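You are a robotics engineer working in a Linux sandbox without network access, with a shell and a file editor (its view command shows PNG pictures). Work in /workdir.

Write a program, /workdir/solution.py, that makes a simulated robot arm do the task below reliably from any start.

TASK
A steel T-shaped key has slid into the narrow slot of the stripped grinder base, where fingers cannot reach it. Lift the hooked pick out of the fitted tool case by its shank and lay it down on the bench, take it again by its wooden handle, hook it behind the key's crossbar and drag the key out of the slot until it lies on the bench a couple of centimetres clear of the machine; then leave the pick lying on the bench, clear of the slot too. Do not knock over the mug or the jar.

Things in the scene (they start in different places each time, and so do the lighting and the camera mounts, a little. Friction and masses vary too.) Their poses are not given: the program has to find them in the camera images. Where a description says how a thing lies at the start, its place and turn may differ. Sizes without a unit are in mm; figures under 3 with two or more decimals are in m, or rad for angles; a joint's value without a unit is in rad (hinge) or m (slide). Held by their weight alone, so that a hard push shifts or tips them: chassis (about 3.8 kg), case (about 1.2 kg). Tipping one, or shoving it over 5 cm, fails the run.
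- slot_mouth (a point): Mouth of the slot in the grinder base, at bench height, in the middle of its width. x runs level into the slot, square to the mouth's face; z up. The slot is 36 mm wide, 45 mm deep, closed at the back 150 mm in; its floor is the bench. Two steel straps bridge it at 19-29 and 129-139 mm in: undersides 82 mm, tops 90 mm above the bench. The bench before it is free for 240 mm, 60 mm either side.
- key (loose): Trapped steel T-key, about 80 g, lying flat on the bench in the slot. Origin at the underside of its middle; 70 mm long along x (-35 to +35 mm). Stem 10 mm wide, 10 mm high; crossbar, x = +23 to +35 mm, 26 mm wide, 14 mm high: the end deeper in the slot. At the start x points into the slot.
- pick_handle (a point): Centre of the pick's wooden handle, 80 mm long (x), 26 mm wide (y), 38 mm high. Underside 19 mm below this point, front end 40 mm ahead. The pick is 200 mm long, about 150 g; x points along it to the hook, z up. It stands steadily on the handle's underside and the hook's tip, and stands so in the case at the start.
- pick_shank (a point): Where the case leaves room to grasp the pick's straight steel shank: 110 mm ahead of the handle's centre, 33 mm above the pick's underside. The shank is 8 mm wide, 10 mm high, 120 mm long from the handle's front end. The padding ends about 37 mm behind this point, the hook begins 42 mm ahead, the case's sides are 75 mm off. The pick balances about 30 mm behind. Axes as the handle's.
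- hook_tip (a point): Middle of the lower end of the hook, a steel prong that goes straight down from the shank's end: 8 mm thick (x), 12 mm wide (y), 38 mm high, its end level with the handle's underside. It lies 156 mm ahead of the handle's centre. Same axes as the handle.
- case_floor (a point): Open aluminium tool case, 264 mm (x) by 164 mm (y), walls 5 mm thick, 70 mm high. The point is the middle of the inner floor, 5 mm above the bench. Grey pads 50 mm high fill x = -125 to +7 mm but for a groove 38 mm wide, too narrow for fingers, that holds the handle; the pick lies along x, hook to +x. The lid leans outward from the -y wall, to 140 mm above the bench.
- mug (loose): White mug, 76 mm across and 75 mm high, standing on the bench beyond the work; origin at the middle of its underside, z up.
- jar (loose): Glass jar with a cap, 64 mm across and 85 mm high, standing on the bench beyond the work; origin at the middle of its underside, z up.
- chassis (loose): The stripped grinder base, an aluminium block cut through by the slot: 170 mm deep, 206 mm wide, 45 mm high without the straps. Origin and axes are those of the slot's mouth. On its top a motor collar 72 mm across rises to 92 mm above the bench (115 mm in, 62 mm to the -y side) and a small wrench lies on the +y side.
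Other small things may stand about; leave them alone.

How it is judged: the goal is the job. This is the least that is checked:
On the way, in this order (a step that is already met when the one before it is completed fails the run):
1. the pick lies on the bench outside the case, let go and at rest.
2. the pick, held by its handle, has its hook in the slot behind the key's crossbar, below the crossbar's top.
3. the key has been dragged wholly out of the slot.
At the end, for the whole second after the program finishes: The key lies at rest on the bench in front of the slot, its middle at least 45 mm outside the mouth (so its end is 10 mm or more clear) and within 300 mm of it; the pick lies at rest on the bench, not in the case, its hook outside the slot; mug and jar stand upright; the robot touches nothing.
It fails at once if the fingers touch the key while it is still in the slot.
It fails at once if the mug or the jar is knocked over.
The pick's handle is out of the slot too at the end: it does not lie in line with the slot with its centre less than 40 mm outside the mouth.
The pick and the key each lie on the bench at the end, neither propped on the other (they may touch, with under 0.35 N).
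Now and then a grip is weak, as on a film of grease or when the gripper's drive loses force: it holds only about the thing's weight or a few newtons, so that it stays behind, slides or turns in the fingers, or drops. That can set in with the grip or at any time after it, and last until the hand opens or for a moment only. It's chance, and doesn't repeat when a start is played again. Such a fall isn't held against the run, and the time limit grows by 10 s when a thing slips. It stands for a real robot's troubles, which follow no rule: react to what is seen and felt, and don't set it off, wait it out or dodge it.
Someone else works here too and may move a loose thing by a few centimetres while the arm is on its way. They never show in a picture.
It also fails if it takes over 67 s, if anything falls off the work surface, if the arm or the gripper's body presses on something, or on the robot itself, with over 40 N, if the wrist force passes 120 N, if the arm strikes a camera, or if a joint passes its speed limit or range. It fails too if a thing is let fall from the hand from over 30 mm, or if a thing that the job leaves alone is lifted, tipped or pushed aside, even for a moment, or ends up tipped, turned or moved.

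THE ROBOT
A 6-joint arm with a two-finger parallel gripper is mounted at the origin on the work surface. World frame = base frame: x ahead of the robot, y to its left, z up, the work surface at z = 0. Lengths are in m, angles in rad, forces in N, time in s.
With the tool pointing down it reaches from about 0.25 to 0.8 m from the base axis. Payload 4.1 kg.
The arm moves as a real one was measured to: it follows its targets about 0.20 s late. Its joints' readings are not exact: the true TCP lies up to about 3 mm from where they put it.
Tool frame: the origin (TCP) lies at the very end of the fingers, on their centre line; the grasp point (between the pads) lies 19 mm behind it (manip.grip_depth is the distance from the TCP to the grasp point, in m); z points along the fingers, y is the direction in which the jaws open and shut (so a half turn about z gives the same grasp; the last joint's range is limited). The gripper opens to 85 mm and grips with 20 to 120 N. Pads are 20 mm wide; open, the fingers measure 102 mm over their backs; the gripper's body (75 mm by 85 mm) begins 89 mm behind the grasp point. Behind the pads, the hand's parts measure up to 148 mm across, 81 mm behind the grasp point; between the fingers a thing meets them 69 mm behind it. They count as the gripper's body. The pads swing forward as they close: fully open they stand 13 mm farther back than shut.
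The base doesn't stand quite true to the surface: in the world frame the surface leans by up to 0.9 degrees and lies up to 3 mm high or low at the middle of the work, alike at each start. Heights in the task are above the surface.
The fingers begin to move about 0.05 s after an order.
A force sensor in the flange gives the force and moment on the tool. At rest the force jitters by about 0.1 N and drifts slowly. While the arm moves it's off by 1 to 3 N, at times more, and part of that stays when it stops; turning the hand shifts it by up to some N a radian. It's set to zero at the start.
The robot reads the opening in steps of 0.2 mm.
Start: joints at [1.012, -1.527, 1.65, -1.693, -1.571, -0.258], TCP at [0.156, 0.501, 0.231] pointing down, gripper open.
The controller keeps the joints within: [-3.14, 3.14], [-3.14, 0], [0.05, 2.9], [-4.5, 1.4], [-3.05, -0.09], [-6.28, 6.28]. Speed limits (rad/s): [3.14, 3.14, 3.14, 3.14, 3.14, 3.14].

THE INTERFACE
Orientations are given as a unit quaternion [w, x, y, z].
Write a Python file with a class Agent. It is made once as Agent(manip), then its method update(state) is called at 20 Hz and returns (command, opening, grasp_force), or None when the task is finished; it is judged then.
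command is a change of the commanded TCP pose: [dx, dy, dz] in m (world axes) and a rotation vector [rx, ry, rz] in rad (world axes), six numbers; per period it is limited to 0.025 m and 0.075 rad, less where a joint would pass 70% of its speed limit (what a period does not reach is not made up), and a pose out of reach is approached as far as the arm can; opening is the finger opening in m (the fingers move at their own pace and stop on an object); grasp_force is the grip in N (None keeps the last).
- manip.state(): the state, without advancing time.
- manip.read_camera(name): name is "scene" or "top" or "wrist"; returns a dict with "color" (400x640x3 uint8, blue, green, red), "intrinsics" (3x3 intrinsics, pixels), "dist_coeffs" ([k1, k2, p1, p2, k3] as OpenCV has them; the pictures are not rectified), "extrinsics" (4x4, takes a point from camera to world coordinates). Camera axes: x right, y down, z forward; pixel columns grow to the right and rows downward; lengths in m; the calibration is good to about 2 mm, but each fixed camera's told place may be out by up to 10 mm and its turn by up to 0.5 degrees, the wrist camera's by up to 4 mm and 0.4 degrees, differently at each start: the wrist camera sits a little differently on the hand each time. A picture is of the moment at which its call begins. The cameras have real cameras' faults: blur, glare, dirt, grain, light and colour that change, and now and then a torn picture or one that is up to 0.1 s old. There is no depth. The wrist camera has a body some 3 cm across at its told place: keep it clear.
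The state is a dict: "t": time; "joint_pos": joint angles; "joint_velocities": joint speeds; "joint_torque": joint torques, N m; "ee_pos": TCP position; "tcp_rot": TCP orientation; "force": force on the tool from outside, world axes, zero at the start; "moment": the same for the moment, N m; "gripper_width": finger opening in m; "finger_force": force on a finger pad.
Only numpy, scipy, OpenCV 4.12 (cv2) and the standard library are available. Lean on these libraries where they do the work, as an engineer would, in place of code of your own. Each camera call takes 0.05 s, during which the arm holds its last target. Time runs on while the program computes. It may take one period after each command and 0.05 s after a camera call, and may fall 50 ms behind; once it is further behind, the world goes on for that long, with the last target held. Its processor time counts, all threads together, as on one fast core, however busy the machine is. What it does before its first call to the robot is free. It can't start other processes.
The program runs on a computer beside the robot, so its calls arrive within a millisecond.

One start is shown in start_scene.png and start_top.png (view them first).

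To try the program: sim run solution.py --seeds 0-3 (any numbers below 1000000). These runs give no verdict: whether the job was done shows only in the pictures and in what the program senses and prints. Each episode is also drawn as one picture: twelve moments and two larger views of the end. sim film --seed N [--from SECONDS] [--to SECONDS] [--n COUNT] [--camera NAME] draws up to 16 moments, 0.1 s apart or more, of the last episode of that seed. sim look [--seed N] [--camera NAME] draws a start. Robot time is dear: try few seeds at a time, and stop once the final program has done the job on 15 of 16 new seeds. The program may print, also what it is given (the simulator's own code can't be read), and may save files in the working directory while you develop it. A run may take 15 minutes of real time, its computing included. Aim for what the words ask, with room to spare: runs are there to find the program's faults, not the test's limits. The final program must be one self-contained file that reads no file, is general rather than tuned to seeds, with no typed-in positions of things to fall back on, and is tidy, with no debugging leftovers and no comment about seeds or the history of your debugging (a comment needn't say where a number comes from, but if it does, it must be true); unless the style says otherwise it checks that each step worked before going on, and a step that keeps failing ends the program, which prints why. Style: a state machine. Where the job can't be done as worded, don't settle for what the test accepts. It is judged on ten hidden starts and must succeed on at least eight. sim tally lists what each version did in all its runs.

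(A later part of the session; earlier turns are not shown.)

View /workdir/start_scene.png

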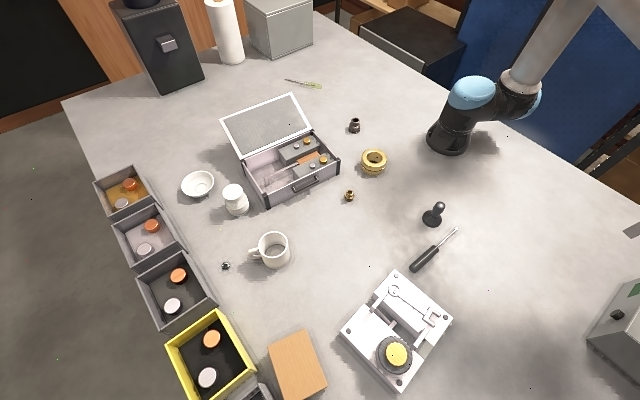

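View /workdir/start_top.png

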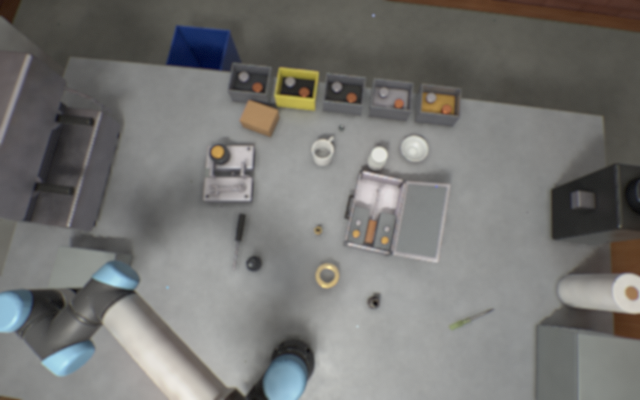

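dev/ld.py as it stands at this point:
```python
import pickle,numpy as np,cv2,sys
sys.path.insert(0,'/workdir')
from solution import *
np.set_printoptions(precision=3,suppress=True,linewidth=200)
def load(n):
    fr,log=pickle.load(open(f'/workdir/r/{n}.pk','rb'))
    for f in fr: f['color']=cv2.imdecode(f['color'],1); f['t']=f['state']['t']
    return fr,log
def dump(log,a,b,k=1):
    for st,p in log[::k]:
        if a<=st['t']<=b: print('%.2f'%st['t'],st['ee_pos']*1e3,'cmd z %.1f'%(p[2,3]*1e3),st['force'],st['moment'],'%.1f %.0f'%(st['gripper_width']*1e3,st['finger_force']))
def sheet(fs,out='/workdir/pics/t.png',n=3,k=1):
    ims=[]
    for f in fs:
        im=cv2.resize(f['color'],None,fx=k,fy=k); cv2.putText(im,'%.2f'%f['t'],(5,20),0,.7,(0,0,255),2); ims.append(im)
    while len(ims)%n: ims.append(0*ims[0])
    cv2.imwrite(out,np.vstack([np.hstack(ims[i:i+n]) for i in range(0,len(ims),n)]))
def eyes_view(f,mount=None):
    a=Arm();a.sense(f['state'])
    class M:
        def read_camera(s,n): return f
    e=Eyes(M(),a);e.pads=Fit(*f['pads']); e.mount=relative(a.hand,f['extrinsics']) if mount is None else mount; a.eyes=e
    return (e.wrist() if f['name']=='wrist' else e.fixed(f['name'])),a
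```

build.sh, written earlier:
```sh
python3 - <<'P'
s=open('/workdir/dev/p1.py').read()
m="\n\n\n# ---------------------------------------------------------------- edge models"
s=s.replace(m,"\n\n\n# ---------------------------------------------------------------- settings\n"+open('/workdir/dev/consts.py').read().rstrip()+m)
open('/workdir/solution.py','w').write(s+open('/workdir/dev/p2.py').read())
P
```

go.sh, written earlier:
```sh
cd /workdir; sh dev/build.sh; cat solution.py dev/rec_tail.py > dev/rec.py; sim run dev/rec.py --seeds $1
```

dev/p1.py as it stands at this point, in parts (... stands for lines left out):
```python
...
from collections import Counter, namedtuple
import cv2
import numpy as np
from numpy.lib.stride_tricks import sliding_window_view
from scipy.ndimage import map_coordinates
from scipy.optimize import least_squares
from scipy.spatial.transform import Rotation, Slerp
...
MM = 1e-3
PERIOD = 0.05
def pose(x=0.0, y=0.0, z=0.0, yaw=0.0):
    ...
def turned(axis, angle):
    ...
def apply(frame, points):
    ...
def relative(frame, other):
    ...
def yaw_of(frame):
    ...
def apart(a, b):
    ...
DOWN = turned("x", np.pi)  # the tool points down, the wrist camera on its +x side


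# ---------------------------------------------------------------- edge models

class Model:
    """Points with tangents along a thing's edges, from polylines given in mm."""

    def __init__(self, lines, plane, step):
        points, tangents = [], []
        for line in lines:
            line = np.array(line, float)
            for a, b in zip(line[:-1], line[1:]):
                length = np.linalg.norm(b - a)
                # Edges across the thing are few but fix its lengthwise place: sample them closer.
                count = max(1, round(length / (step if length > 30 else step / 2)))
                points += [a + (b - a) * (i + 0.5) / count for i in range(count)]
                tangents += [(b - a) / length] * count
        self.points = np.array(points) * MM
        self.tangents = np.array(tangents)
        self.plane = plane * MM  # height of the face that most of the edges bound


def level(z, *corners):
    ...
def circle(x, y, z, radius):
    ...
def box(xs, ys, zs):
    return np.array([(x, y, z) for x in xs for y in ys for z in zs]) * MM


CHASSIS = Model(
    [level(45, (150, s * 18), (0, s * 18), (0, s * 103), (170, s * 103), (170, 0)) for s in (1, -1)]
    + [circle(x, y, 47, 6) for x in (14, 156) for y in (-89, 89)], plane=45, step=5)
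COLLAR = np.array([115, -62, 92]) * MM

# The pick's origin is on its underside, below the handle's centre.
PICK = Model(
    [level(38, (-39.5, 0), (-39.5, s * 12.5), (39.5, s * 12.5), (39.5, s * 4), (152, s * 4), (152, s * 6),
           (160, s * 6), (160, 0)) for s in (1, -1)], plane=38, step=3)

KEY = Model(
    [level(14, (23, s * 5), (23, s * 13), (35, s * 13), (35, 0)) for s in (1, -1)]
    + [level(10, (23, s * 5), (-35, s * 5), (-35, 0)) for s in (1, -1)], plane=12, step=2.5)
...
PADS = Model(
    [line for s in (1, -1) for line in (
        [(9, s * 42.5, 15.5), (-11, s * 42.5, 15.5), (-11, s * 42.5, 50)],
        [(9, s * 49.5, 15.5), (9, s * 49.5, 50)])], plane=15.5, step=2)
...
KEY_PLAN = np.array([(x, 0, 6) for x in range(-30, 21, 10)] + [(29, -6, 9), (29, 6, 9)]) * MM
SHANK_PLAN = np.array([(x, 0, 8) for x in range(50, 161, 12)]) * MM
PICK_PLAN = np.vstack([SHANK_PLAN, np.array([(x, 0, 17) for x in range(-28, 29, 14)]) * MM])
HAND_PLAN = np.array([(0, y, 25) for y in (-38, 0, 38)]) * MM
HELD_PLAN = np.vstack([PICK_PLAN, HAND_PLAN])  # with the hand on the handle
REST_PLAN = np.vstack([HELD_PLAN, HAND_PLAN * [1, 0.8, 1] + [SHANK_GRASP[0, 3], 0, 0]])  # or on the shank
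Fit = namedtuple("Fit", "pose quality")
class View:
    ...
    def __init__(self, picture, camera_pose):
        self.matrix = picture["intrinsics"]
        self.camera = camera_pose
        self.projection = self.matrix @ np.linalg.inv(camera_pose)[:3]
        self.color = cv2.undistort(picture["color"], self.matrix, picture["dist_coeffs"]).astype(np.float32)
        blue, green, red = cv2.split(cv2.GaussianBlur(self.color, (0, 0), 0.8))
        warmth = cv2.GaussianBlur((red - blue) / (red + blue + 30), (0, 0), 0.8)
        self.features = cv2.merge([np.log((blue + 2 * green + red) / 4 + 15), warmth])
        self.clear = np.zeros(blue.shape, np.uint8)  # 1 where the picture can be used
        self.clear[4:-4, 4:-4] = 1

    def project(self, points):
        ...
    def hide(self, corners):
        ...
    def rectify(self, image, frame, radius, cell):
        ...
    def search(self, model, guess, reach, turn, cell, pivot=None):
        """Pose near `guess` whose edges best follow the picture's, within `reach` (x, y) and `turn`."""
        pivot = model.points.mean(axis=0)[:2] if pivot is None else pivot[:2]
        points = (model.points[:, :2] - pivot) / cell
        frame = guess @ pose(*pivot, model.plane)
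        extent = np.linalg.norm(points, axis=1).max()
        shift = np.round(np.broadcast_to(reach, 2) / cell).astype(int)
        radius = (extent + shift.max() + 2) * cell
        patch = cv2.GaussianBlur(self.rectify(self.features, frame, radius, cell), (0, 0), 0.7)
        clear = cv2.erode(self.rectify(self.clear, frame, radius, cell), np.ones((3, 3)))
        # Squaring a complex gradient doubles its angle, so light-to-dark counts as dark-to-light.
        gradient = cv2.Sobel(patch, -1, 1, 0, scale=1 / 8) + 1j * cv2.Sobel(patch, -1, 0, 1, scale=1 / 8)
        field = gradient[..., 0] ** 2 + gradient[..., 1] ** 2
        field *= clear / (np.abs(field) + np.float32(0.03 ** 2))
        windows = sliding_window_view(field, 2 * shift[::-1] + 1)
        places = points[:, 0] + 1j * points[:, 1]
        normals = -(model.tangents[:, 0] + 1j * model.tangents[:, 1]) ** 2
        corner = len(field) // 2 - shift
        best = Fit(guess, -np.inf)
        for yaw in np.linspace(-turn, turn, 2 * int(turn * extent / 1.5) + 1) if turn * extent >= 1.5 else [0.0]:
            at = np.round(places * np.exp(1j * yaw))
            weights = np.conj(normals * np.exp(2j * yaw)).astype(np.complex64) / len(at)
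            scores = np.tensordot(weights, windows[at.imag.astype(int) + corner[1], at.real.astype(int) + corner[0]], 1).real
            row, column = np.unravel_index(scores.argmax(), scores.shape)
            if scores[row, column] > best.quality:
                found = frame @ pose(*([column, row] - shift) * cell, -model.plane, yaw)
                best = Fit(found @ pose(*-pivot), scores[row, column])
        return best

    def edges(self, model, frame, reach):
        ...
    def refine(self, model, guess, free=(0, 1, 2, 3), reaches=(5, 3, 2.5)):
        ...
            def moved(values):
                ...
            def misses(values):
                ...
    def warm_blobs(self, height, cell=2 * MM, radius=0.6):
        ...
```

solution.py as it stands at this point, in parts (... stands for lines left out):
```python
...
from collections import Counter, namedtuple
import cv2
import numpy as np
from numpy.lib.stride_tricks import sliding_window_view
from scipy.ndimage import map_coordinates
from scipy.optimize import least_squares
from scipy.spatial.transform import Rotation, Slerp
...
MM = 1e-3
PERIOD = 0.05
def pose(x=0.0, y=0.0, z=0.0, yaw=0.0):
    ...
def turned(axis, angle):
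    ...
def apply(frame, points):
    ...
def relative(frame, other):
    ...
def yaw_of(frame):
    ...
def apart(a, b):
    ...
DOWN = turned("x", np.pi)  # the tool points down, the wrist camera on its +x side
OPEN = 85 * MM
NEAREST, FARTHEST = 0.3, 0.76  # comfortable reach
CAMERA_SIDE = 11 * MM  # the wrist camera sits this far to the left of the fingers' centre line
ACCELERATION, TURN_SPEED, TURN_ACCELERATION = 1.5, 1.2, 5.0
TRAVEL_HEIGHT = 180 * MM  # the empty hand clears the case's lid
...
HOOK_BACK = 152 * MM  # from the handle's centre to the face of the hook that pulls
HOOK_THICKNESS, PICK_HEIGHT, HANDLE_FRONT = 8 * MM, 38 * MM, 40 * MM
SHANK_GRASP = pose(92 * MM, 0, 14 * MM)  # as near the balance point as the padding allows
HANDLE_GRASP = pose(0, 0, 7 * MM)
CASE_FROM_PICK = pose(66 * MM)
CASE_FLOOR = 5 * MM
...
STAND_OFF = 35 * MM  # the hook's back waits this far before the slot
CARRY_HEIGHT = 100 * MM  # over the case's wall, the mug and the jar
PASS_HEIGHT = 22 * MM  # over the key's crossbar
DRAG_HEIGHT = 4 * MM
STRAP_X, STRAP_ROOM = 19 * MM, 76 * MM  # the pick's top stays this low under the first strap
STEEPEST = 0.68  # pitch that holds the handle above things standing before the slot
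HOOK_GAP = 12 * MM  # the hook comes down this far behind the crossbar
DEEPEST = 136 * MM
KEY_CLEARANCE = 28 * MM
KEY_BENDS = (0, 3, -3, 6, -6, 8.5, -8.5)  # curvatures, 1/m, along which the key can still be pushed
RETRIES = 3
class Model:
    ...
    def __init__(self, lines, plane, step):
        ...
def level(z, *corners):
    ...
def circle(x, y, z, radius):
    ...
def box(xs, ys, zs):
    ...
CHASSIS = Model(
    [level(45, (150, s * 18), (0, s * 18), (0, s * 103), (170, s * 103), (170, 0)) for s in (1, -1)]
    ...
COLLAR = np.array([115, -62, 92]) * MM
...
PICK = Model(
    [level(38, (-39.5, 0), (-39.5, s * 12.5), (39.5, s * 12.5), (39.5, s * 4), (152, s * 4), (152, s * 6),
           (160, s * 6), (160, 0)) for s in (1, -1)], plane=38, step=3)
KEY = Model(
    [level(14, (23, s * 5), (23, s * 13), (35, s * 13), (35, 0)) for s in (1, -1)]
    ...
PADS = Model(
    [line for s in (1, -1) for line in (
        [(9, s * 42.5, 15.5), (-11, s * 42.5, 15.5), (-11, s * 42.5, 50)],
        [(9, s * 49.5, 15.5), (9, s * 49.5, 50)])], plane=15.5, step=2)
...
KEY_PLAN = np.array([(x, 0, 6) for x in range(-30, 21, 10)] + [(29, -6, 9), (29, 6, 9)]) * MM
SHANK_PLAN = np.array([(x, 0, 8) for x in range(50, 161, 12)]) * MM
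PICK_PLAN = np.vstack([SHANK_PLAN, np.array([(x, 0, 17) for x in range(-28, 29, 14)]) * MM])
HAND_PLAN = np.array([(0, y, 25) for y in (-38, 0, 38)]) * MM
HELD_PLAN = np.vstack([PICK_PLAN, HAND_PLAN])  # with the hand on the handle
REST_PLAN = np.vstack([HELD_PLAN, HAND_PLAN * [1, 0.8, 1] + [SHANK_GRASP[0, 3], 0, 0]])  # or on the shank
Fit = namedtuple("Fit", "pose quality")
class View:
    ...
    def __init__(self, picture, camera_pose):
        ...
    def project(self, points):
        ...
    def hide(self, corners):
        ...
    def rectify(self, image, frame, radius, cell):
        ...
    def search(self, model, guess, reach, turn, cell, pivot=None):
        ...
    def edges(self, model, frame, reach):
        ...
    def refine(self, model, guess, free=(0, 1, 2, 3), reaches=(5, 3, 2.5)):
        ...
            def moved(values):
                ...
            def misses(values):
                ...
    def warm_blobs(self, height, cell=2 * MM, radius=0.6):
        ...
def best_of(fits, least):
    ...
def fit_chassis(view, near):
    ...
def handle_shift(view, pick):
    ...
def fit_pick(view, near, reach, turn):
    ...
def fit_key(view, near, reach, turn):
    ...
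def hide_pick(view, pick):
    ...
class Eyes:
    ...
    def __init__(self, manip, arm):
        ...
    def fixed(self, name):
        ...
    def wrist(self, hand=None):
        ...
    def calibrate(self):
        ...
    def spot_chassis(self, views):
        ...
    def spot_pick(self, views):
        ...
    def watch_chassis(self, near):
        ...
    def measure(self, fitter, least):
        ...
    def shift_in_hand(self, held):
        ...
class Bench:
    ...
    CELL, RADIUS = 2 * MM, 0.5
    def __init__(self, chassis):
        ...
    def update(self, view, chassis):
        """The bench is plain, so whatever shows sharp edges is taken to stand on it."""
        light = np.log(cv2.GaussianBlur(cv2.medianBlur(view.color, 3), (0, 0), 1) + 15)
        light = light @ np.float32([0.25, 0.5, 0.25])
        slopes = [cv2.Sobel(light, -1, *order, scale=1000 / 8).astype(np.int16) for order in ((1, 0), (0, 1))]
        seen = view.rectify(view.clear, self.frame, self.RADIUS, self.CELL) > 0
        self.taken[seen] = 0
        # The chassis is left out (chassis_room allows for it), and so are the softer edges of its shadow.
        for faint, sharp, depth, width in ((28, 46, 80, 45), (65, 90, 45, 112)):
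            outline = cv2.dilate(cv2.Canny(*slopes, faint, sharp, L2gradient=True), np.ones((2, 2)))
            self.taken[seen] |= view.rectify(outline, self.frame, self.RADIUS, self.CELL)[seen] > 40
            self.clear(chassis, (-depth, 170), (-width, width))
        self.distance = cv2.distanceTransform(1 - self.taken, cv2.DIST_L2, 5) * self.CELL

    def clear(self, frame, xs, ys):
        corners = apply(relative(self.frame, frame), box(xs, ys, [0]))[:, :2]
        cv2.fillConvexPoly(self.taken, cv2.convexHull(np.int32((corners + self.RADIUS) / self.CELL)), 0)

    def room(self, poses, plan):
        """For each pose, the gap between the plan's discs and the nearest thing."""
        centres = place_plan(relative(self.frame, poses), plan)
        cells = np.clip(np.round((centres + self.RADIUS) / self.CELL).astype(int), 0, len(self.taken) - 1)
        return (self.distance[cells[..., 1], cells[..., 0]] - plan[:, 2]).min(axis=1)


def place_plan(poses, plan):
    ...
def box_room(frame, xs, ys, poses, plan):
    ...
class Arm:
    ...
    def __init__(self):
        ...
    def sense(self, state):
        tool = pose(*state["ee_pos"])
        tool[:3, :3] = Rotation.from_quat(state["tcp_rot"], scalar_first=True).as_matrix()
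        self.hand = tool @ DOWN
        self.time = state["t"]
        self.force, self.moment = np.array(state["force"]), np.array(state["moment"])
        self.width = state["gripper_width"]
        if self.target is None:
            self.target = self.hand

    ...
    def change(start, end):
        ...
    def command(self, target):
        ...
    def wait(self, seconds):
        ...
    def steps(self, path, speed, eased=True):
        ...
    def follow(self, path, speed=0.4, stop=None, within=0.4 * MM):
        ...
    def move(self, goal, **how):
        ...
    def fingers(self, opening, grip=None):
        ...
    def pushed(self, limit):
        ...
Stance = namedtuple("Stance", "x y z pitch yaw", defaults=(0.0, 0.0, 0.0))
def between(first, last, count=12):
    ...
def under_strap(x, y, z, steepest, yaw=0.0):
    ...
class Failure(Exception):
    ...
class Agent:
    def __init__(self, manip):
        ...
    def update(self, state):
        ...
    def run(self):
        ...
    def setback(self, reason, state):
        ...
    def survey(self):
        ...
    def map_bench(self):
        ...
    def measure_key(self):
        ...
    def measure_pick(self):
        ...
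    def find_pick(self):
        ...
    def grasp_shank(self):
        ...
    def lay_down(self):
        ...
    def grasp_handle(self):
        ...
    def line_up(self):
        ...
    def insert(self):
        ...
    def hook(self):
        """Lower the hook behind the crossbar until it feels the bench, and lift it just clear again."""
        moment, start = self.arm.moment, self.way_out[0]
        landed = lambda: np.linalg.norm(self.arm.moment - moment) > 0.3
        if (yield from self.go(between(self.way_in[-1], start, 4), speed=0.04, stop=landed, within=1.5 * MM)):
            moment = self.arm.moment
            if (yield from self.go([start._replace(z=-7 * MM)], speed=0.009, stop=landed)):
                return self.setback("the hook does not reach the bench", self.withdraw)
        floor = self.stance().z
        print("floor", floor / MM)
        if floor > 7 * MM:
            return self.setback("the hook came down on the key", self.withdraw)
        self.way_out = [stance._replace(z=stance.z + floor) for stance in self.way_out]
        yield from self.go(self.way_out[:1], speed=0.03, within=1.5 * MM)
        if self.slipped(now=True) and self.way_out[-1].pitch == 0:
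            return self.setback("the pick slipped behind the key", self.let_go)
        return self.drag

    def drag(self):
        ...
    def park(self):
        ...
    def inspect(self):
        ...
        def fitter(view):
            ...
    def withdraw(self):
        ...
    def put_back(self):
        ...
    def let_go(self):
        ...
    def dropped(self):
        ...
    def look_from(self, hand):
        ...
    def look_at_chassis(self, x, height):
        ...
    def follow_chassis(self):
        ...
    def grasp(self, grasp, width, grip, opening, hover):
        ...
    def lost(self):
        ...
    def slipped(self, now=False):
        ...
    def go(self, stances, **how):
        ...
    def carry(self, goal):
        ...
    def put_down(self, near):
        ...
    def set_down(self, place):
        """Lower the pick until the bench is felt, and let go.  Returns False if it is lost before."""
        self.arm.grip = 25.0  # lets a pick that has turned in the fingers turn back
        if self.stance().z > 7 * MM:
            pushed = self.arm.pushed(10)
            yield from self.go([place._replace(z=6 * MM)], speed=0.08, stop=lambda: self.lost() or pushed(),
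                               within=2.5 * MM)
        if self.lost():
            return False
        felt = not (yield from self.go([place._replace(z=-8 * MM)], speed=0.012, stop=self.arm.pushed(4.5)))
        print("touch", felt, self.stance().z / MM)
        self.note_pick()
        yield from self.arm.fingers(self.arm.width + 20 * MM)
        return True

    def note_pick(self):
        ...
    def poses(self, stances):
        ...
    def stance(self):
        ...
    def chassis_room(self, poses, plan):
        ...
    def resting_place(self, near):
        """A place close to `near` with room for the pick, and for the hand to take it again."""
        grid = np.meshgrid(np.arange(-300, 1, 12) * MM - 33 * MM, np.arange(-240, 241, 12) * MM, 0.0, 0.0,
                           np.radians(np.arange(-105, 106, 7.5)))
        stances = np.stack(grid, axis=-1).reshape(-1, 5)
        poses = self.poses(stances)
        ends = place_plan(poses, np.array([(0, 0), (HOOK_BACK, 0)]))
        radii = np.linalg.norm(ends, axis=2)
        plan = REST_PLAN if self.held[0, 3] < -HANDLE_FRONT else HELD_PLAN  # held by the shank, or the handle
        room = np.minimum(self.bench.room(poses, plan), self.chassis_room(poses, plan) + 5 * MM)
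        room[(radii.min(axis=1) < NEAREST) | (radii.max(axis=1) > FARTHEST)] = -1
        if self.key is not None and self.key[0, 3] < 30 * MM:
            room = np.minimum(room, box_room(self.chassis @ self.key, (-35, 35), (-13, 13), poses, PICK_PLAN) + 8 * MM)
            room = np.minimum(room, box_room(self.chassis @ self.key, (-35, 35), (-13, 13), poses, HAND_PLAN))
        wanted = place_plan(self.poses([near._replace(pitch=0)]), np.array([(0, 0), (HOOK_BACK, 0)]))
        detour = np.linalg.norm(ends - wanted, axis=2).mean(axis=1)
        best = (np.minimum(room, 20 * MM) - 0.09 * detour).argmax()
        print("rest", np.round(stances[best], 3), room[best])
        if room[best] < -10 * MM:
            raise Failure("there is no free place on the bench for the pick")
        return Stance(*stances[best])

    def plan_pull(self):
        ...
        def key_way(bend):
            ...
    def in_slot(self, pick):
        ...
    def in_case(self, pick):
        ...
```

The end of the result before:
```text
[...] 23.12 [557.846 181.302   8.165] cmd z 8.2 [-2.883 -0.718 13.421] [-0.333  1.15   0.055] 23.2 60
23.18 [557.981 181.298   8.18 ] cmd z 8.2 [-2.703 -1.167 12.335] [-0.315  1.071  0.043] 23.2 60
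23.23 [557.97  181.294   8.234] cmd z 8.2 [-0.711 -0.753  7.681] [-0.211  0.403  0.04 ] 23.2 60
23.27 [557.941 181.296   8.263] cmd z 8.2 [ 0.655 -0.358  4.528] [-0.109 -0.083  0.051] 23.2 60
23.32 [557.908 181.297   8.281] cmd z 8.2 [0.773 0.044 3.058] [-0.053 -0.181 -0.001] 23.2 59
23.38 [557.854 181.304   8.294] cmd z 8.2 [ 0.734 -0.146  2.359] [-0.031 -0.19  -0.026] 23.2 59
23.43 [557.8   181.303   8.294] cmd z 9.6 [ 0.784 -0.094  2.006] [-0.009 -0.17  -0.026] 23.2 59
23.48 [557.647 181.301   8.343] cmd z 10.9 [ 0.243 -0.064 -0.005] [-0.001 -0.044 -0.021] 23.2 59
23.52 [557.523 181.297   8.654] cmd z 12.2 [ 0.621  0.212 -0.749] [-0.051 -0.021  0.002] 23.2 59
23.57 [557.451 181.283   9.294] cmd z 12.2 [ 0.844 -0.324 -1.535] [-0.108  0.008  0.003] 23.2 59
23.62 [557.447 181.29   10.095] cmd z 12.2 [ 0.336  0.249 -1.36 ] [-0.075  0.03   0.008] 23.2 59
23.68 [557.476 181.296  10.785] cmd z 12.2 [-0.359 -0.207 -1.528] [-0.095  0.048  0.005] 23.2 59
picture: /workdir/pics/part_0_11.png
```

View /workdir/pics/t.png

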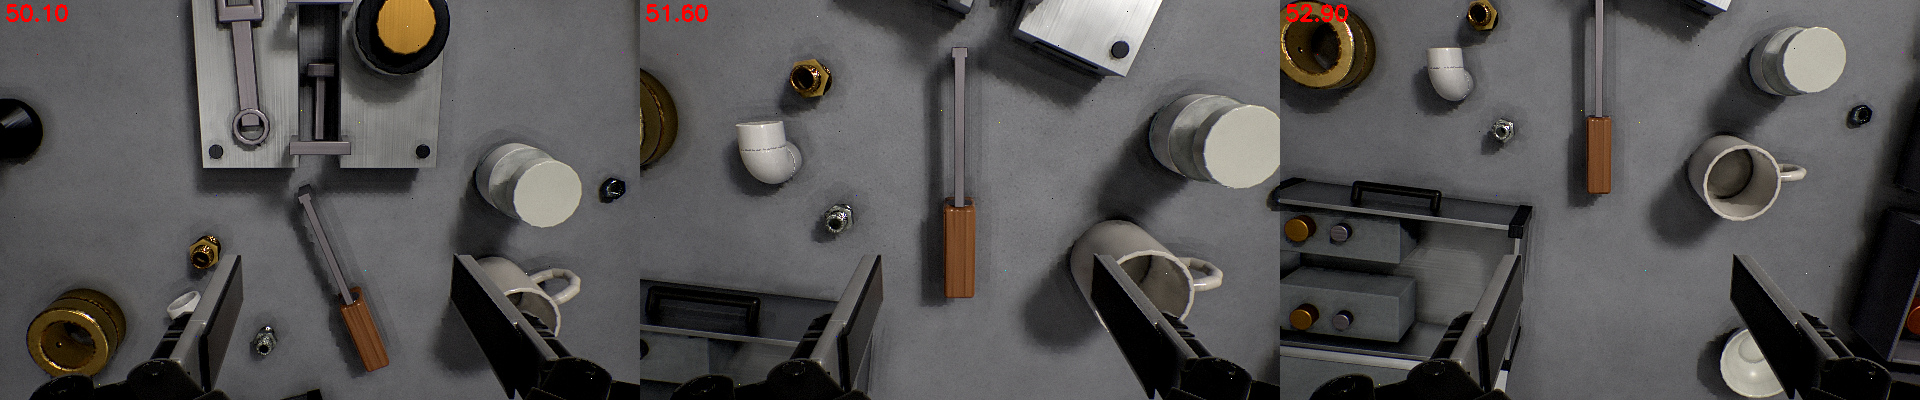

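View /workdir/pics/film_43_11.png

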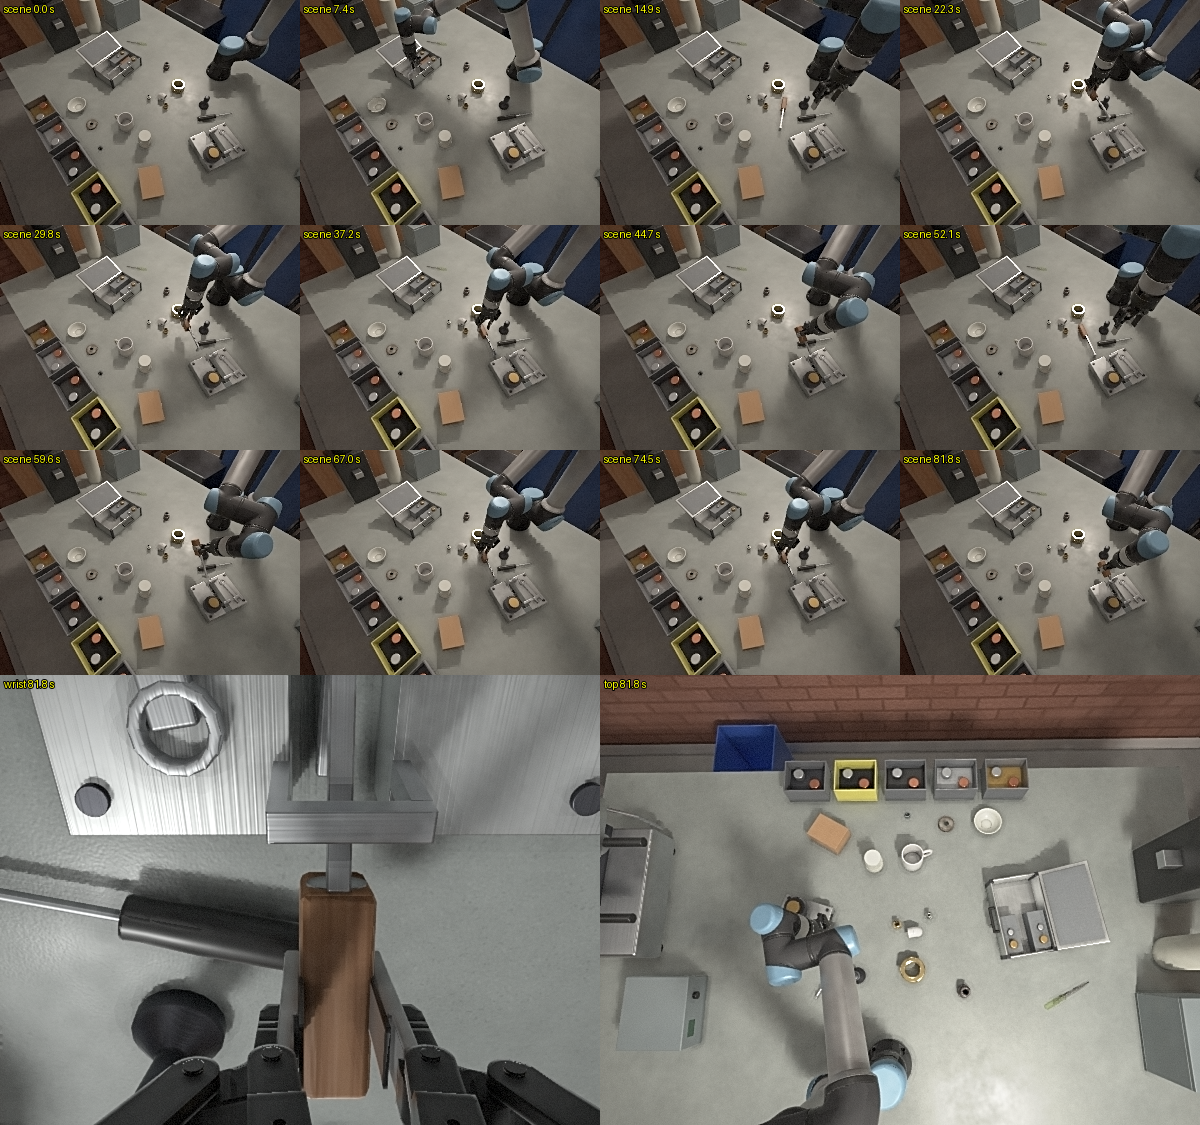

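```bash
cd /workdir; python3 - <<'E'
import sys; sys.path.insert(0,'dev')
from ld import *
fr,log=load('325989'); w=[f for f in fr if f['name']=='wrist']; mount=eyes_view(w[0])[1].eyes.mount
for f in w:
    if 51.5<f['t']<51.7 or 16.3<f['t']<16.5:
        v,a=eyes_view(f,mount); r=v.search(PICK,f['pick'],55*MM,.4,1.5*MM); print(f['t'],relative(f['pick'],r.pose)[:3,3],yaw_of(relative(f['pick'],r.pose)),r.quality,handle_shift(v,r.pose),handle_shift(v,f['pick']), v.search(PICK,f['pick'],5*MM,.02,1.5*MM).quality)
fr,log=pickle.load(open('r/307464.pk','rb'))
prev=None
for st,p in log:
    k=(round(st['gripper_width']*1e3),round(st['finger_force']/6))
    if k!=prev and st['finger_force']>0: print('%.2f %.1f %.1f'%(st['t'],st['gripper_width']*1e3,st['finger_force']),end=' | ')
    prev=k
print(); dump(log,30.0,31.3)
E
```

```text
16.425 [ 0. -0.  0.] -2.1087791802185952e-17 0.6383281 -0.0010000000000000842 -0.0010000000000000842 0.63832825
16.425 [ 0. -0.  0.] -2.1087791802185952e-17 0.64675164 -0.0008000000000000854 -0.0008000000000000854 0.6467518
16.425 [-0.007  0.022  0.   ] -0.04444444444444443 0.6383919 None -8.326672684688674e-17 0.6344896
51.6 [-0.009  0.022 -0.   ] -0.04444444444444444 0.6365247 None -0.0006000000000000866 0.62425137
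51.6 [-0.009  0.022 -0.   ] -0.04444444444444444 0.634307 None -0.0006000000000000866 0.6200782
51.6 [-0.009  0.022 -0.   ] -0.04444444444444444 0.636345 None -0.0006000000000000866 0.61812705
51.6 [-0.009  0.022 -0.   ] -0.04444444444444444 0.6345946 None -0.0006000000000000866 0.6228772
7.53 8.1 0.7 | 7.58 5.0 42.7 | 19.34 24.0 40.6 | 19.39 23.2 59.2 | 30.45 23.2 54.8 | 31.05 23.4 50.9 | 37.80 24.0 40.6 | 37.85 23.2 59.3 | 56.17 24.0 40.7 | 56.23 23.2 59.3 | 74.58 24.0 40.6 | 74.62 23.2 59.3 | 
30.00 [382.724  36.912  49.013] cmd z 29.8 [ 0.467  0.742 -1.829] [-0.097  0.053 -0.007] 23.2 59
30.05 [382.473  36.97   42.419] cmd z 29.8 [-0.635 -0.522 -1.029] [-0.098  0.036 -0.008] 23.2 59
30.10 [382.295  37.013  37.808] cmd z 29.8 [-0.766 -0.278 -1.792] [-0.09   0.057  0.009] 23.2 59
30.15 [382.207  37.04   34.782] cmd z 29.8 [-1.131 -0.491 -1.738] [-0.104  0.038  0.014] 23.2 59
30.20 [382.177  37.057  32.85 ] cmd z 26.6 [-1.3   -0.359 -1.149] [-0.096  0.05   0.015] 23.2 59
30.25 [382.284  37.033  31.426] cmd z 23.4 [-0.752 -0.515 -0.425] [-0.083  0.046  0.009] 23.2 59
30.30 [382.27   37.046  29.649] cmd z 20.2 [-0.888 -0.2   -0.228] [-0.081  0.061 -0.009] 23.2 59
30.35 [382.304  37.036  27.512] cmd z 17.0 [-1.153 -0.782 -0.48 ] [-0.086  0.036  0.003] 23.2 59
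30.40 [382.34   37.043  25.034] cmd z 13.8 [ 0.686  0.181 -0.047] [-0.021 -0.002 -0.01 ] 23.2 59
30.45 [382.352  37.043  22.297] cmd z 13.8 [-0.292 -0.706  0.298] [ 0.008  0.008 -0.   ] 23.2 55
30.50 [382.299  37.056  19.651] cmd z 13.8 [-0.993  0.477 -1.046] [-0.002 -0.009  0.012] 23.2 54
30.55 [382.259  37.066  17.621] cmd z 13.8 [ 0.095  0.379 -0.124] [0.009 0.004 0.006] 23.2 53
30.60 [382.236  37.068  16.216] cmd z 13.8 [-0.001  0.218  0.134] [ 0.015 -0.001  0.004] 23.2 53
30.65 [382.227  37.07   15.319] cmd z 13.2 [-0.1   -0.139  0.312] [0.011 0.017 0.008] 23.2 53
30.70 [382.242  37.071  14.677] cmd z 12.6 [-0.279  0.    -0.154] [0.002 0.018 0.005] 23.2 53
30.75 [382.256  37.067  14.12 ] cmd z 12.0 [-0.542  0.194 -0.18 ] [0.003 0.01  0.017] 23.2 53
30.80 [382.267  37.069  13.584] cmd z 11.4 [-0.53  -0.143  0.102] [0.005 0.018 0.006] 23.2 52
30.85 [382.284  37.056  13.049] cmd z 10.9 [-0.998 -0.644  6.416] [-0.078  0.217 -0.001] 23.2 53
30.90 [382.517  36.991  12.694] cmd z 13.0 [-1.63  -0.144  7.92 ] [0.141 0.501 0.021] 23.2 54
30.95 [382.533  37.006  12.423] cmd z 13.0 [-1.608 -0.341  7.93 ] [0.15  0.408 0.008] 23.2 54
31.00 [382.471  37.027  12.465] cmd z 13.0 [-0.085 -0.527  1.325] [ 0.003 -0.068 -0.013] 23.2 53
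31.05 [382.311  37.061  12.53 ] cmd z 13.0 [-0.445 -0.489  0.036] [ 0.017 -0.009 -0.007] 23.4 51
31.10 [382.256  37.068  12.655] cmd z 13.0 [-0.265 -0.099 -0.35 ] [ 0.    -0.006  0.005] 23.4 51
31.15 [382.236  37.073  12.766] cmd z 13.0 [-0.575 -0.068  0.016] [ 0.004  0.008 -0.007] 23.4 51
31.20 [382.24   37.068  12.851] cmd z 13.0 [-0.594 -0.265 -0.225] [-0.003  0.008  0.007] 23.4 51
31.25 [382.254  37.064  12.918] cmd z 13.0 [-0.53  -0.612  0.573] [ 0.011 -0.     0.006] 29.2 0
31.30 [382.281  37.061  12.979] cmd z 13.0 [-0.815 -0.335  0.679] [0.    0.006 0.003] 36.7 0
```

```bash
cd /workdir; python3 - <<'E'
def edit(fn,pairs):
    s=open(fn).read()
    for a,b in pairs:
        assert a in s, a
        s=s.replace(a,b)
    open(fn,'w').write(s)
edit('dev/p1.py',[
("def __init__(self, lines, plane, step):","def __init__(self, lines, plane, step, wood=()):"),
("""        self.plane = plane * MM""","""        self.wood = np.array([complex(*point) for point in wood]) * MM  # points that have to look brown
        self.plane = plane * MM"""),
("for s in (1, -1)], plane=38, step=3)","for s in (1, -1)],\n    plane=38, step=3, wood=[(x, y) for x in (-30, -10, 10, 30) for y in (-7, 7)])"),
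("""        blue, green, red = cv2.split(cv2.GaussianBlur(self.color, (0, 0), 0.8))
""","""        grey = np.median(self.color[::10, ::10], axis=(0, 1)) + 1  # most of what is seen is grey
        self.color = cv2.transform(self.color, np.diag(grey.mean() / grey))
        blue, green, red = cv2.split(cv2.GaussianBlur(self.color, (0, 0), 0.8))
"""),
("""        windows = sliding_window_view(field, 2 * shift[::-1] + 1)
""","""        not_brown = clear * np.clip(1 - patch[..., 1] / 0.1, 0, 1)
        wood = (model.wood - complex(*pivot)) / cell
"""),
("""        corner = len(field) // 2 - shift
""","""        corner = len(field) // 2 - shift

        def around(image, at):
            windows = sliding_window_view(image, 2 * shift[::-1] + 1)
            return windows[at.imag.round().astype(int) + corner[1], at.real.round().astype(int) + corner[0]]

"""),
("""            at = np.round(places * np.exp(1j * yaw))
            weights = np.conj(normals * np.exp(2j * yaw)).astype(np.complex64) / len(at)
            scores = np.tensordot(weights, windows[at.imag.astype(int) + corner[1], at.real.astype(int) + corner[0]], 1).real
""","""            spin = np.exp(1j * yaw)
            weights = np.conj(normals * spin ** 2).astype(np.complex64) / len(places)
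            scores = np.tensordot(weights, around(field, places * spin), 1).real
            scores -= 0.05 * around(not_brown, wood * spin).sum(axis=0)
"""),
])
s=open('dev/p2.py').read()
a=s.index("        seen = view.rectify(view.clear"); b=s.index("    def room(self")
s=s[:a]+'''        taken = np.zeros_like(self.taken)
        # The chassis is left out (chassis_room allows for it), and so are the softer edges of its shadow.
        for faint, sharp, depth, width in ((28, 46, 80, 45), (65, 90, 45, 112)):
            outline = cv2.dilate(cv2.Canny(*slopes, faint, sharp, L2gradient=True), np.ones((2, 2)))
            taken |= view.rectify(outline, self.frame, self.RADIUS, self.CELL) > 40
            self.clear(taken, chassis, (-depth, 170), (-width, width))
        seen = view.rectify(view.clear, self.frame, self.RADIUS, self.CELL) > 0
        self.taken[seen] = taken[seen]
        self.clear(self.taken, chassis, (-45, 170), (-112, 112))
        self.distance = cv2.distanceTransform(1 - self.taken, cv2.DIST_L2, 5) * self.CELL

    def clear(self, cells, frame, xs, ys):
        corners = apply(relative(self.frame, frame), box(xs, ys, [0]))[:, :2]
        cv2.fillConvexPoly(cells, cv2.convexHull(np.int32((corners + self.RADIUS) / self.CELL)), 0)

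'''+s[b:]
a=s.index("        moment, start = self.arm.moment"); b=s.index("        floor = self.stance().z")
s=s[:a]+'''        start = self.way_out[0]
        if (yield from self.go(between(self.way_in[-1], start, 4), speed=0.04, stop=self.arm.pushed(4.5), within=2 * MM)):
            if (yield from self.go([start._replace(z=-8 * MM)], speed=0.01, stop=self.arm.pushed(3))):
                return self.setback("the hook does not reach the bench", self.withdraw)
'''+s[b:]
open('dev/p2.py','w').write(s)
edit('dev/p2.py',[
("        self.arm.grip = 25.0  # lets a pick that has turned in the fingers turn back\n",""),
("self.force, self.moment = np.array(state[\"force\"]), np.array(state[\"moment\"])","self.force = np.array(state[\"force\"])"),
("best = (np.minimum(room, 20 * MM) - 0.09 * detour).argmax()","best = (np.minimum(room, 18 * MM) + 0.25 * np.minimum(room, 40 * MM) - 0.11 * detour).argmax()"),
])
E
sh dev/build.sh; python3 - <<'E'
import sys; sys.path.insert(0,'dev')
from ld import *
fr,log=load('325989'); w=[f for f in fr if f['name']=='wrist']; mount=eyes_view(w[0])[1].eyes.mount
for f in w:
    if 51.5<f['t']<51.7:
        v,a=eyes_view(f,mount); r=fit_pick(v,f['pick'],55*MM,.4); print(relative(f['pick'],r.pose)[:3,3],r.quality)
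import glob
for fn in glob.glob('L/*.pk'):
    D=pickle.load(open(fn,'rb')); V=[View(D[n],D[n]['extrinsics']) for n in('scene','top')]; e=Eyes(None,None)
    print([None if p is None else np.round(apart(p,q),3).tolist() for p,q in((e.spot_pick(V[:1]),D['pick']),(e.spot_pick(V[1:]),D['pick']),(e.spot_chassis(V[:1]),D['chassis']),(e.spot_chassis(V[1:]),D['chassis']))])
E
sh dev/go.sh 11,10
```

```text
[-0.001  0.    -0.   ] 0.6242374
[-0.001  0.    -0.   ] 0.6200662
[-0.001  0.    -0.   ] 0.61810035
[-0.001  0.    -0.   ] 0.622856
[[0.0, 0.012], [0.019, 0.137], [0.007, 0.0], [0.013, 0.006]]
[[0.001, 0.0], [0.006, 0.166], [0.003, 0.005], [0.002, 0.006]]
[None, [0.002, 0.018], [0.012, 0.009], [0.006, 0.02]]
[None, [0.0, 0.0], [0.005, 0.001], [0.001, 0.001]]
[[0.0, 0.01], [0.009, 0.163], [0.003, 0.005], [0.005, 0.02]]
[[0.013, 0.019], [0.001, 0.0], [0.01, 0.008], [0.006, 0.004]]
[None, [0.002, 0.038], [0.008, 0.012], [0.009, 0.024]]
[[0.0, 0.0], [0.004, 0.016], [0.003, 0.006], [0.009, 0.001]]
[[0.0, 0.003], [0.018, 0.094], [0.005, 0.003], [0.012, 0.009]]
[[0.0, 0.0], [0.006, 0.131], [0.002, 0.003], [0.005, 0.008]]
[None, [0.0, 0.0], [0.006, 0.016], [0.003, 0.016]]
[[0.003, 0.056], [0.0, 0.0], [0.005, 0.001], [0.007, 0.007]]
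[[0.001, 0.005], [0.011, 0.027], [0.008, 0.003], [0.007, 0.015]]
[[0.0, 0.008], [0.004, 0.006], [0.006, 0.006], [0.008, 0.017]]
[None, [0.0, 0.0], [0.003, 0.017], [0.015, 0.001]]
[[0.0, 0.0], None, [0.011, 0.0], [0.016, 0.004]]
[None, [0.0, 0.0], [0.008, 0.014], [0.008, 0.003]]
[None, [0.0, 0.005], [0.006, 0.006], [0.011, 0.005]]
[[0.009, 0.038], [0.0, 0.0], [0.009, 0.017], [0.005, 0.006]]
[[0.002, 0.003], [0.012, 0.011], [0.005, 0.007], [0.005, 0.004]]
seed 11: ran (39.75 s, 0.3 s of it while the program computed)
  peaks (forces smoothed over 0.04 s; joint_speed as a share of its limit): {'wrist_N': 20.98, 'joint_speed': 0.41}
  printed:
      0.0 s  survey
      0.1 s  map_bench
            m [0.88, 0.88] [411.2 220.3 0.8 | 72.6]
      2.2 s  measure_pick
            m [0.69, 0.69] [413.3 -456.3 5.8 | 9.7]
      4.9 s  grasp_shank
            m [0.53, 0.53] [414.9 -454.3 5.8 | 9.1]
      7.7 s  lay_down
    rest [-0.069 -0.132  0.     0.    -0.785] 0.02900000140070915
    carry 0.1 0.0 [-0.069 -0.132  0.022  0.    -0.785]
    touch True 3.3645078037079714
     12.8 s  measure_key
            m [0.78, 0.79] [410.7 221.4 0.8 | 72.7]
            m [0.7, 0.71] [422.2 264.7 0.8 | 69.9]
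     15.0 s  measure_pick
            m [0.83, 0.83] [380.9 41.8 0.8 | 27.6]
     16.7 s  grasp_handle
            m [0.61, 0.61] [380.3 42.1 0.8 | 27.6]
     19.8 s  line_up
    pull [-0.006 -0.002 -0.006  0.006 -0.006  0.008 -0.006] 8.5 0.68 0.09236732284055908 0.00022035092455846973
    carry 0.1 0.0 [-0.035  0.003  0.022  0.68   0.   ]
     23.3 s  insert
     25.4 s  hook
    floor -0.24806803012492268
     27.4 s  drag
     29.7 s  park
    rest [-0.153 -0.024  0.     0.     1.833] 0.034962790459394454
    carry 0.1 0.0 [-0.153 -0.024  0.022  0.     1.833]
    touch True -0.47322636992601885
     35.0 s  inspect
            m [0.86, 0.87] [411.0 220.7 0.8 | 72.6]
            m [0.82, 0.82] [541.3 61.2 0.8 | 178.3]
            m [0.68, 0.68] [426.0 143.7 0.8 | 112.9]
    Done: the key lies 34 mm clear of the machine.
    rec 307464 shift [-2.9 -1.5 -1.5 | 0.0] 0.7870370370370371 key [-69.0 -37.3 0.0 | 40.3]
seed 10: ran (45.27 s, 0.57 s of it while the program computed)
  peaks (forces smoothed over 0.04 s; joint_speed as a share of its limit): {'wrist_N': 19.86, 'joint_speed': 0.43}
  printed:
      0.0 s  survey
      0.1 s  map_bench
            m [0.88, 0.87] [684.2 7.4 -1.2 | 76.0]
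      3.1 s  measure_pick
            m [0.75, 0.75] [466.4 -331.4 3.8 | 15.8]
      5.1 s  grasp_shank
            m [0.53, 0.54] [467.2 -330.9 3.8 | 15.5]
      7.8 s  lay_down
    rest [-0.033  0.132  0.     0.     0.785] 0.0189813956618309
    carry 0.1 0.0 [-0.033  0.132  0.022  0.     0.785]
      8.7 s  dropped
      9.2 s  setback: the pick slipped out of the fingers
      9.2 s  measure_pick
            m [0.7, 0.69] [465.1 -331.5 -1.2 | 15.8]
     10.6 s  grasp_shank
            m [0.56, 0.56] [464.7 -331.4 -1.2 | 15.3]
     13.4 s  lay_down
    rest [-0.033  0.132  0.     0.     0.785] 0.0189813956618309
    carry 0.1 0.0 [-0.033  0.132  0.022  0.     0.785]
    touch True 0.6969305316913177
     19.0 s  measure_key
            m [0.86, 0.86] [684.5 8.0 -1.9 | 76.2]
            m [0.85, 0.85] [698.5 57.3 -1.9 | 78.7]
     21.1 s  measure_pick
            m [0.77, 0.78] [626.7 -122.5 -1.2 | 121.0]
     22.9 s  grasp_handle
            m [0.63, 0.63] [626.5 -122.4 -1.2 | 121.4]
     25.9 s  line_up
    pull [ 0.024  0.01   0.025 -0.006  0.03  -0.006  0.033] 0 0.68 0.09875029109224333 -0.00021466444110576697
    carry 0.022 0.68 [-0.035 -0.     0.022  0.68   0.   ]
     28.8 s  insert
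     30.9 s  hook
    floor -0.24360227884555546
     32.8 s  drag
     34.7 s  park
    rest [-0.141 -0.06   0.     0.    -1.702] 0.022756596475839615
    carry 0.1 0.0 [-0.141 -0.06   0.022  0.    -1.702]
    touch True 1.7897374923814886
     40.6 s  inspect
            m [0.89, 0.87] [684.2 7.1 -1.3 | 76.0]
            m [0.81, 0.81] [567.4 -88.8 -1.9 | -21.7]
            m [0.66, 0.66] [669.7 -56.4 -1.3 | 76.1]
    Done: the key lies 30 mm clear of the machine.
    rec 294884 shift [-1.2 2.6 -2.0 | 0.0] 0.9629629629629629 key [-65.1 -1.2 -0.0 | 0.1]
seed 10 drawn, picture: /workdir/pics/film_45_10.png
seed 11 drawn, picture: /workdir/pics/film_45_11.png
2 run
```

View /workdir/pics/film_45_11.png

View /workdir/pics/film_45_10.png

```bash
cd /workdir; python3 - <<'E'
import sys; sys.path.insert(0,'dev')
from ld import *
fr,log=load('294884'); dump(log,7.6,8.8)
E
```

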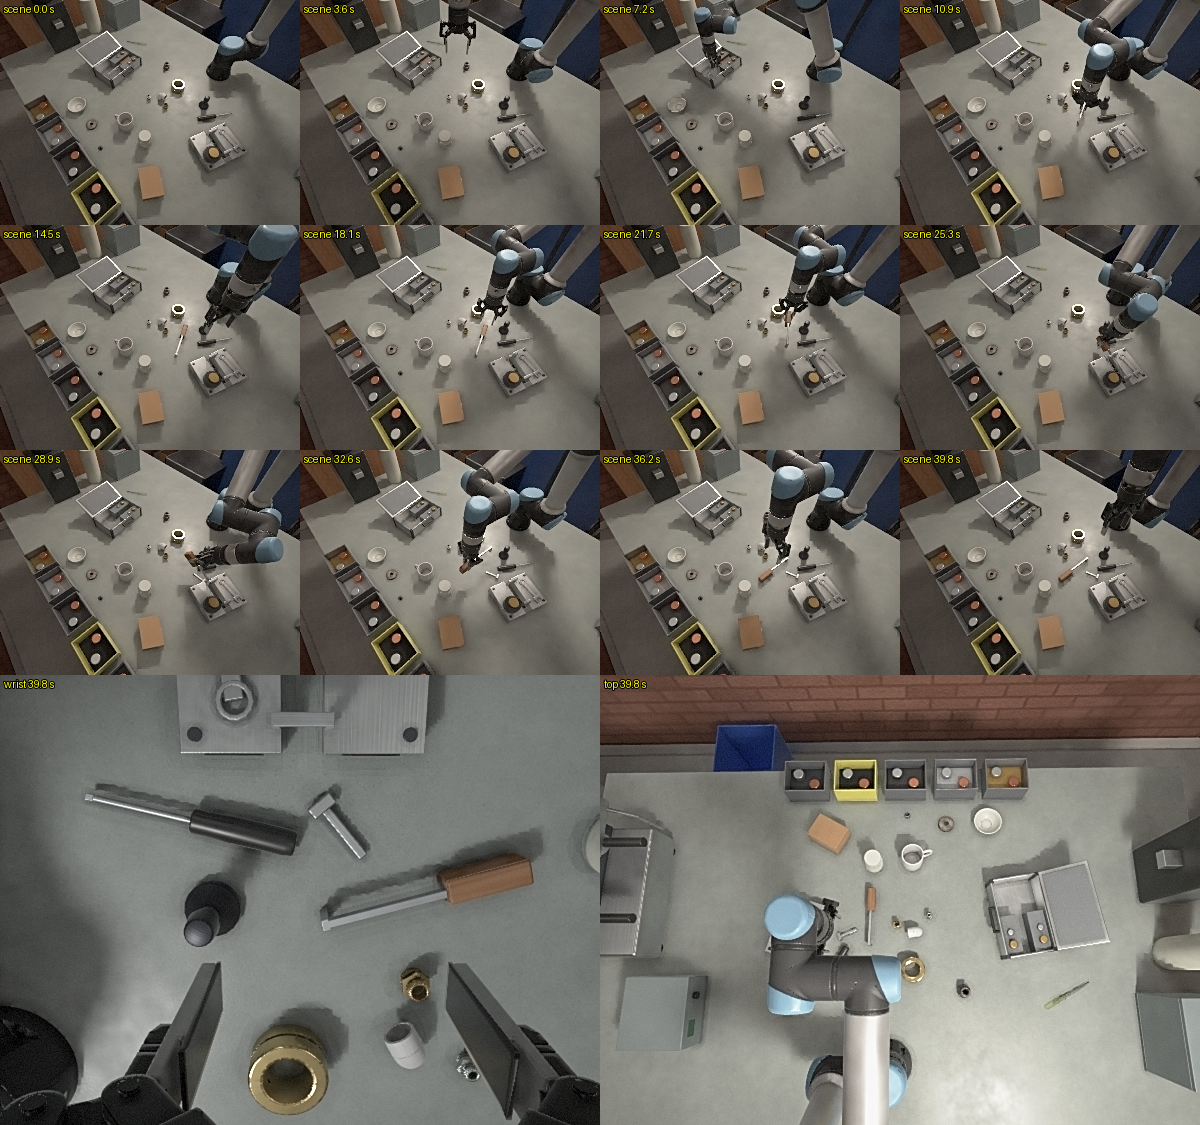

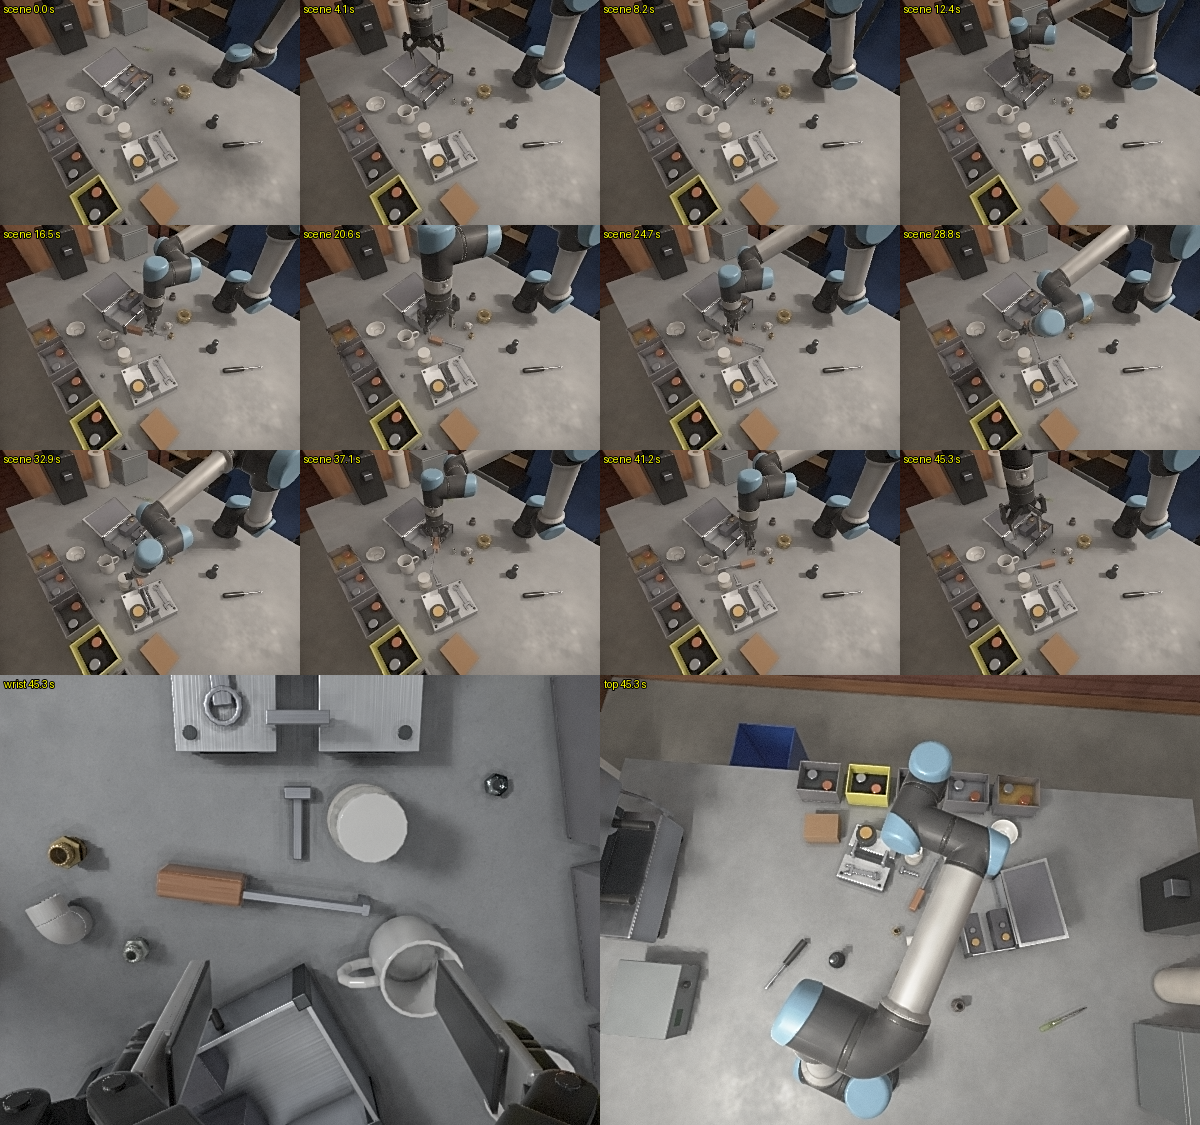

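```text
7.62 [ 555.892 -306.305   17.917] cmd z 17.8 [0.363 1.539 0.627] [-0.042  0.006 -0.018] 15.6 0
7.67 [ 555.898 -306.31    17.882] cmd z 17.8 [0.502 1.659 0.765] [-0.053  0.017 -0.014] 8.1 0
7.72 [ 556.011 -306.414   18.059] cmd z 17.8 [0.542 1.282 2.367] [-0.011  0.082  0.001] 5.2 43
7.78 [ 556.002 -306.416   18.044] cmd z 17.8 [0.776 1.444 2.999] [-0.009  0.094  0.005] 5.2 43
7.83 [ 556.005 -306.418   18.049] cmd z 17.8 [0.43  1.466 3.09 ] [0.002 0.109 0.003] 5.2 43
7.97 [ 555.992 -306.402   18.022] cmd z 20.2 [ 0.719  1.077 -0.407] [-0.03   0.007 -0.004] 6.6 24
8.03 [ 555.864 -306.285   18.05 ] cmd z 27.3 [ 0.945  1.077 -1.313] [-0.056  0.018  0.017] 6.9 17
8.07 [ 555.71  -306.166   18.963] cmd z 36.8 [ 0.872  1.471 -1.982] [-0.049  0.027  0.005] 6.9 17
8.12 [ 555.615 -306.099   21.714] cmd z 46.3 [ 0.798  2.801 -1.773] [-0.06   0.041  0.007] 6.9 16
8.18 [ 555.642 -306.122   26.515] cmd z 55.8 [ 0.991  1.753 -1.978] [-0.014  0.044  0.017] 6.9 15
8.22 [ 555.747 -306.198   32.956] cmd z 65.3 [-0.342  1.992 -2.182] [-0.004  0.003  0.005] 6.4 18
8.28 [ 555.85  -306.288   40.505] cmd z 74.8 [ 0.605  1.257 -1.828] [-0.018  0.035  0.001] 5.2 19
8.32 [ 556.007 -306.415   48.871] cmd z 84.3 [0.019 1.24  0.141] [-0.016 -0.004  0.003] 0.2 0
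8.38 [ 556.114 -306.508   57.638] cmd z 66.6 [ 1.338  1.961 -0.397] [-0.002  0.046  0.016] 0.0 0
8.43 [ 556.49  -306.806   64.741] cmd z 48.9 [0.61  1.486 3.827] [-0.052  0.014  0.013] 0.0 0
8.47 [ 556.823 -307.056   66.067] cmd z 48.9 [1.251 1.923 3.062] [-0.051  0.008 -0.006] 0.0 0
8.53 [ 556.54  -306.83    62.383] cmd z 48.9 [0.811 1.026 0.025] [-0.043  0.025  0.011] 0.0 0
8.57 [ 556.205 -306.568   58.092] cmd z 48.9 [1.381 1.571 0.199] [-0.045  0.056  0.027] 0.0 0
8.62 [ 556.033 -306.438   54.82 ] cmd z 48.9 [0.793 1.208 0.476] [-0.04   0.046  0.014] 0.0 0
8.68 [ 555.999 -306.418   52.648] cmd z 48.9 [ 0.85   1.561 -0.046] [-0.047  0.036 -0.01 ] 0.0 0
8.72 [ 555.963 -306.387   51.201] cmd z 48.9 [ 0.87   1.46  -0.017] [-0.048  0.034  0.008] 0.0 0
8.78 [ 555.964 -306.388   50.305] cmd z 48.9 [ 0.399  1.473 -0.369] [-0.031  0.    -0.014] 5.9 0
```

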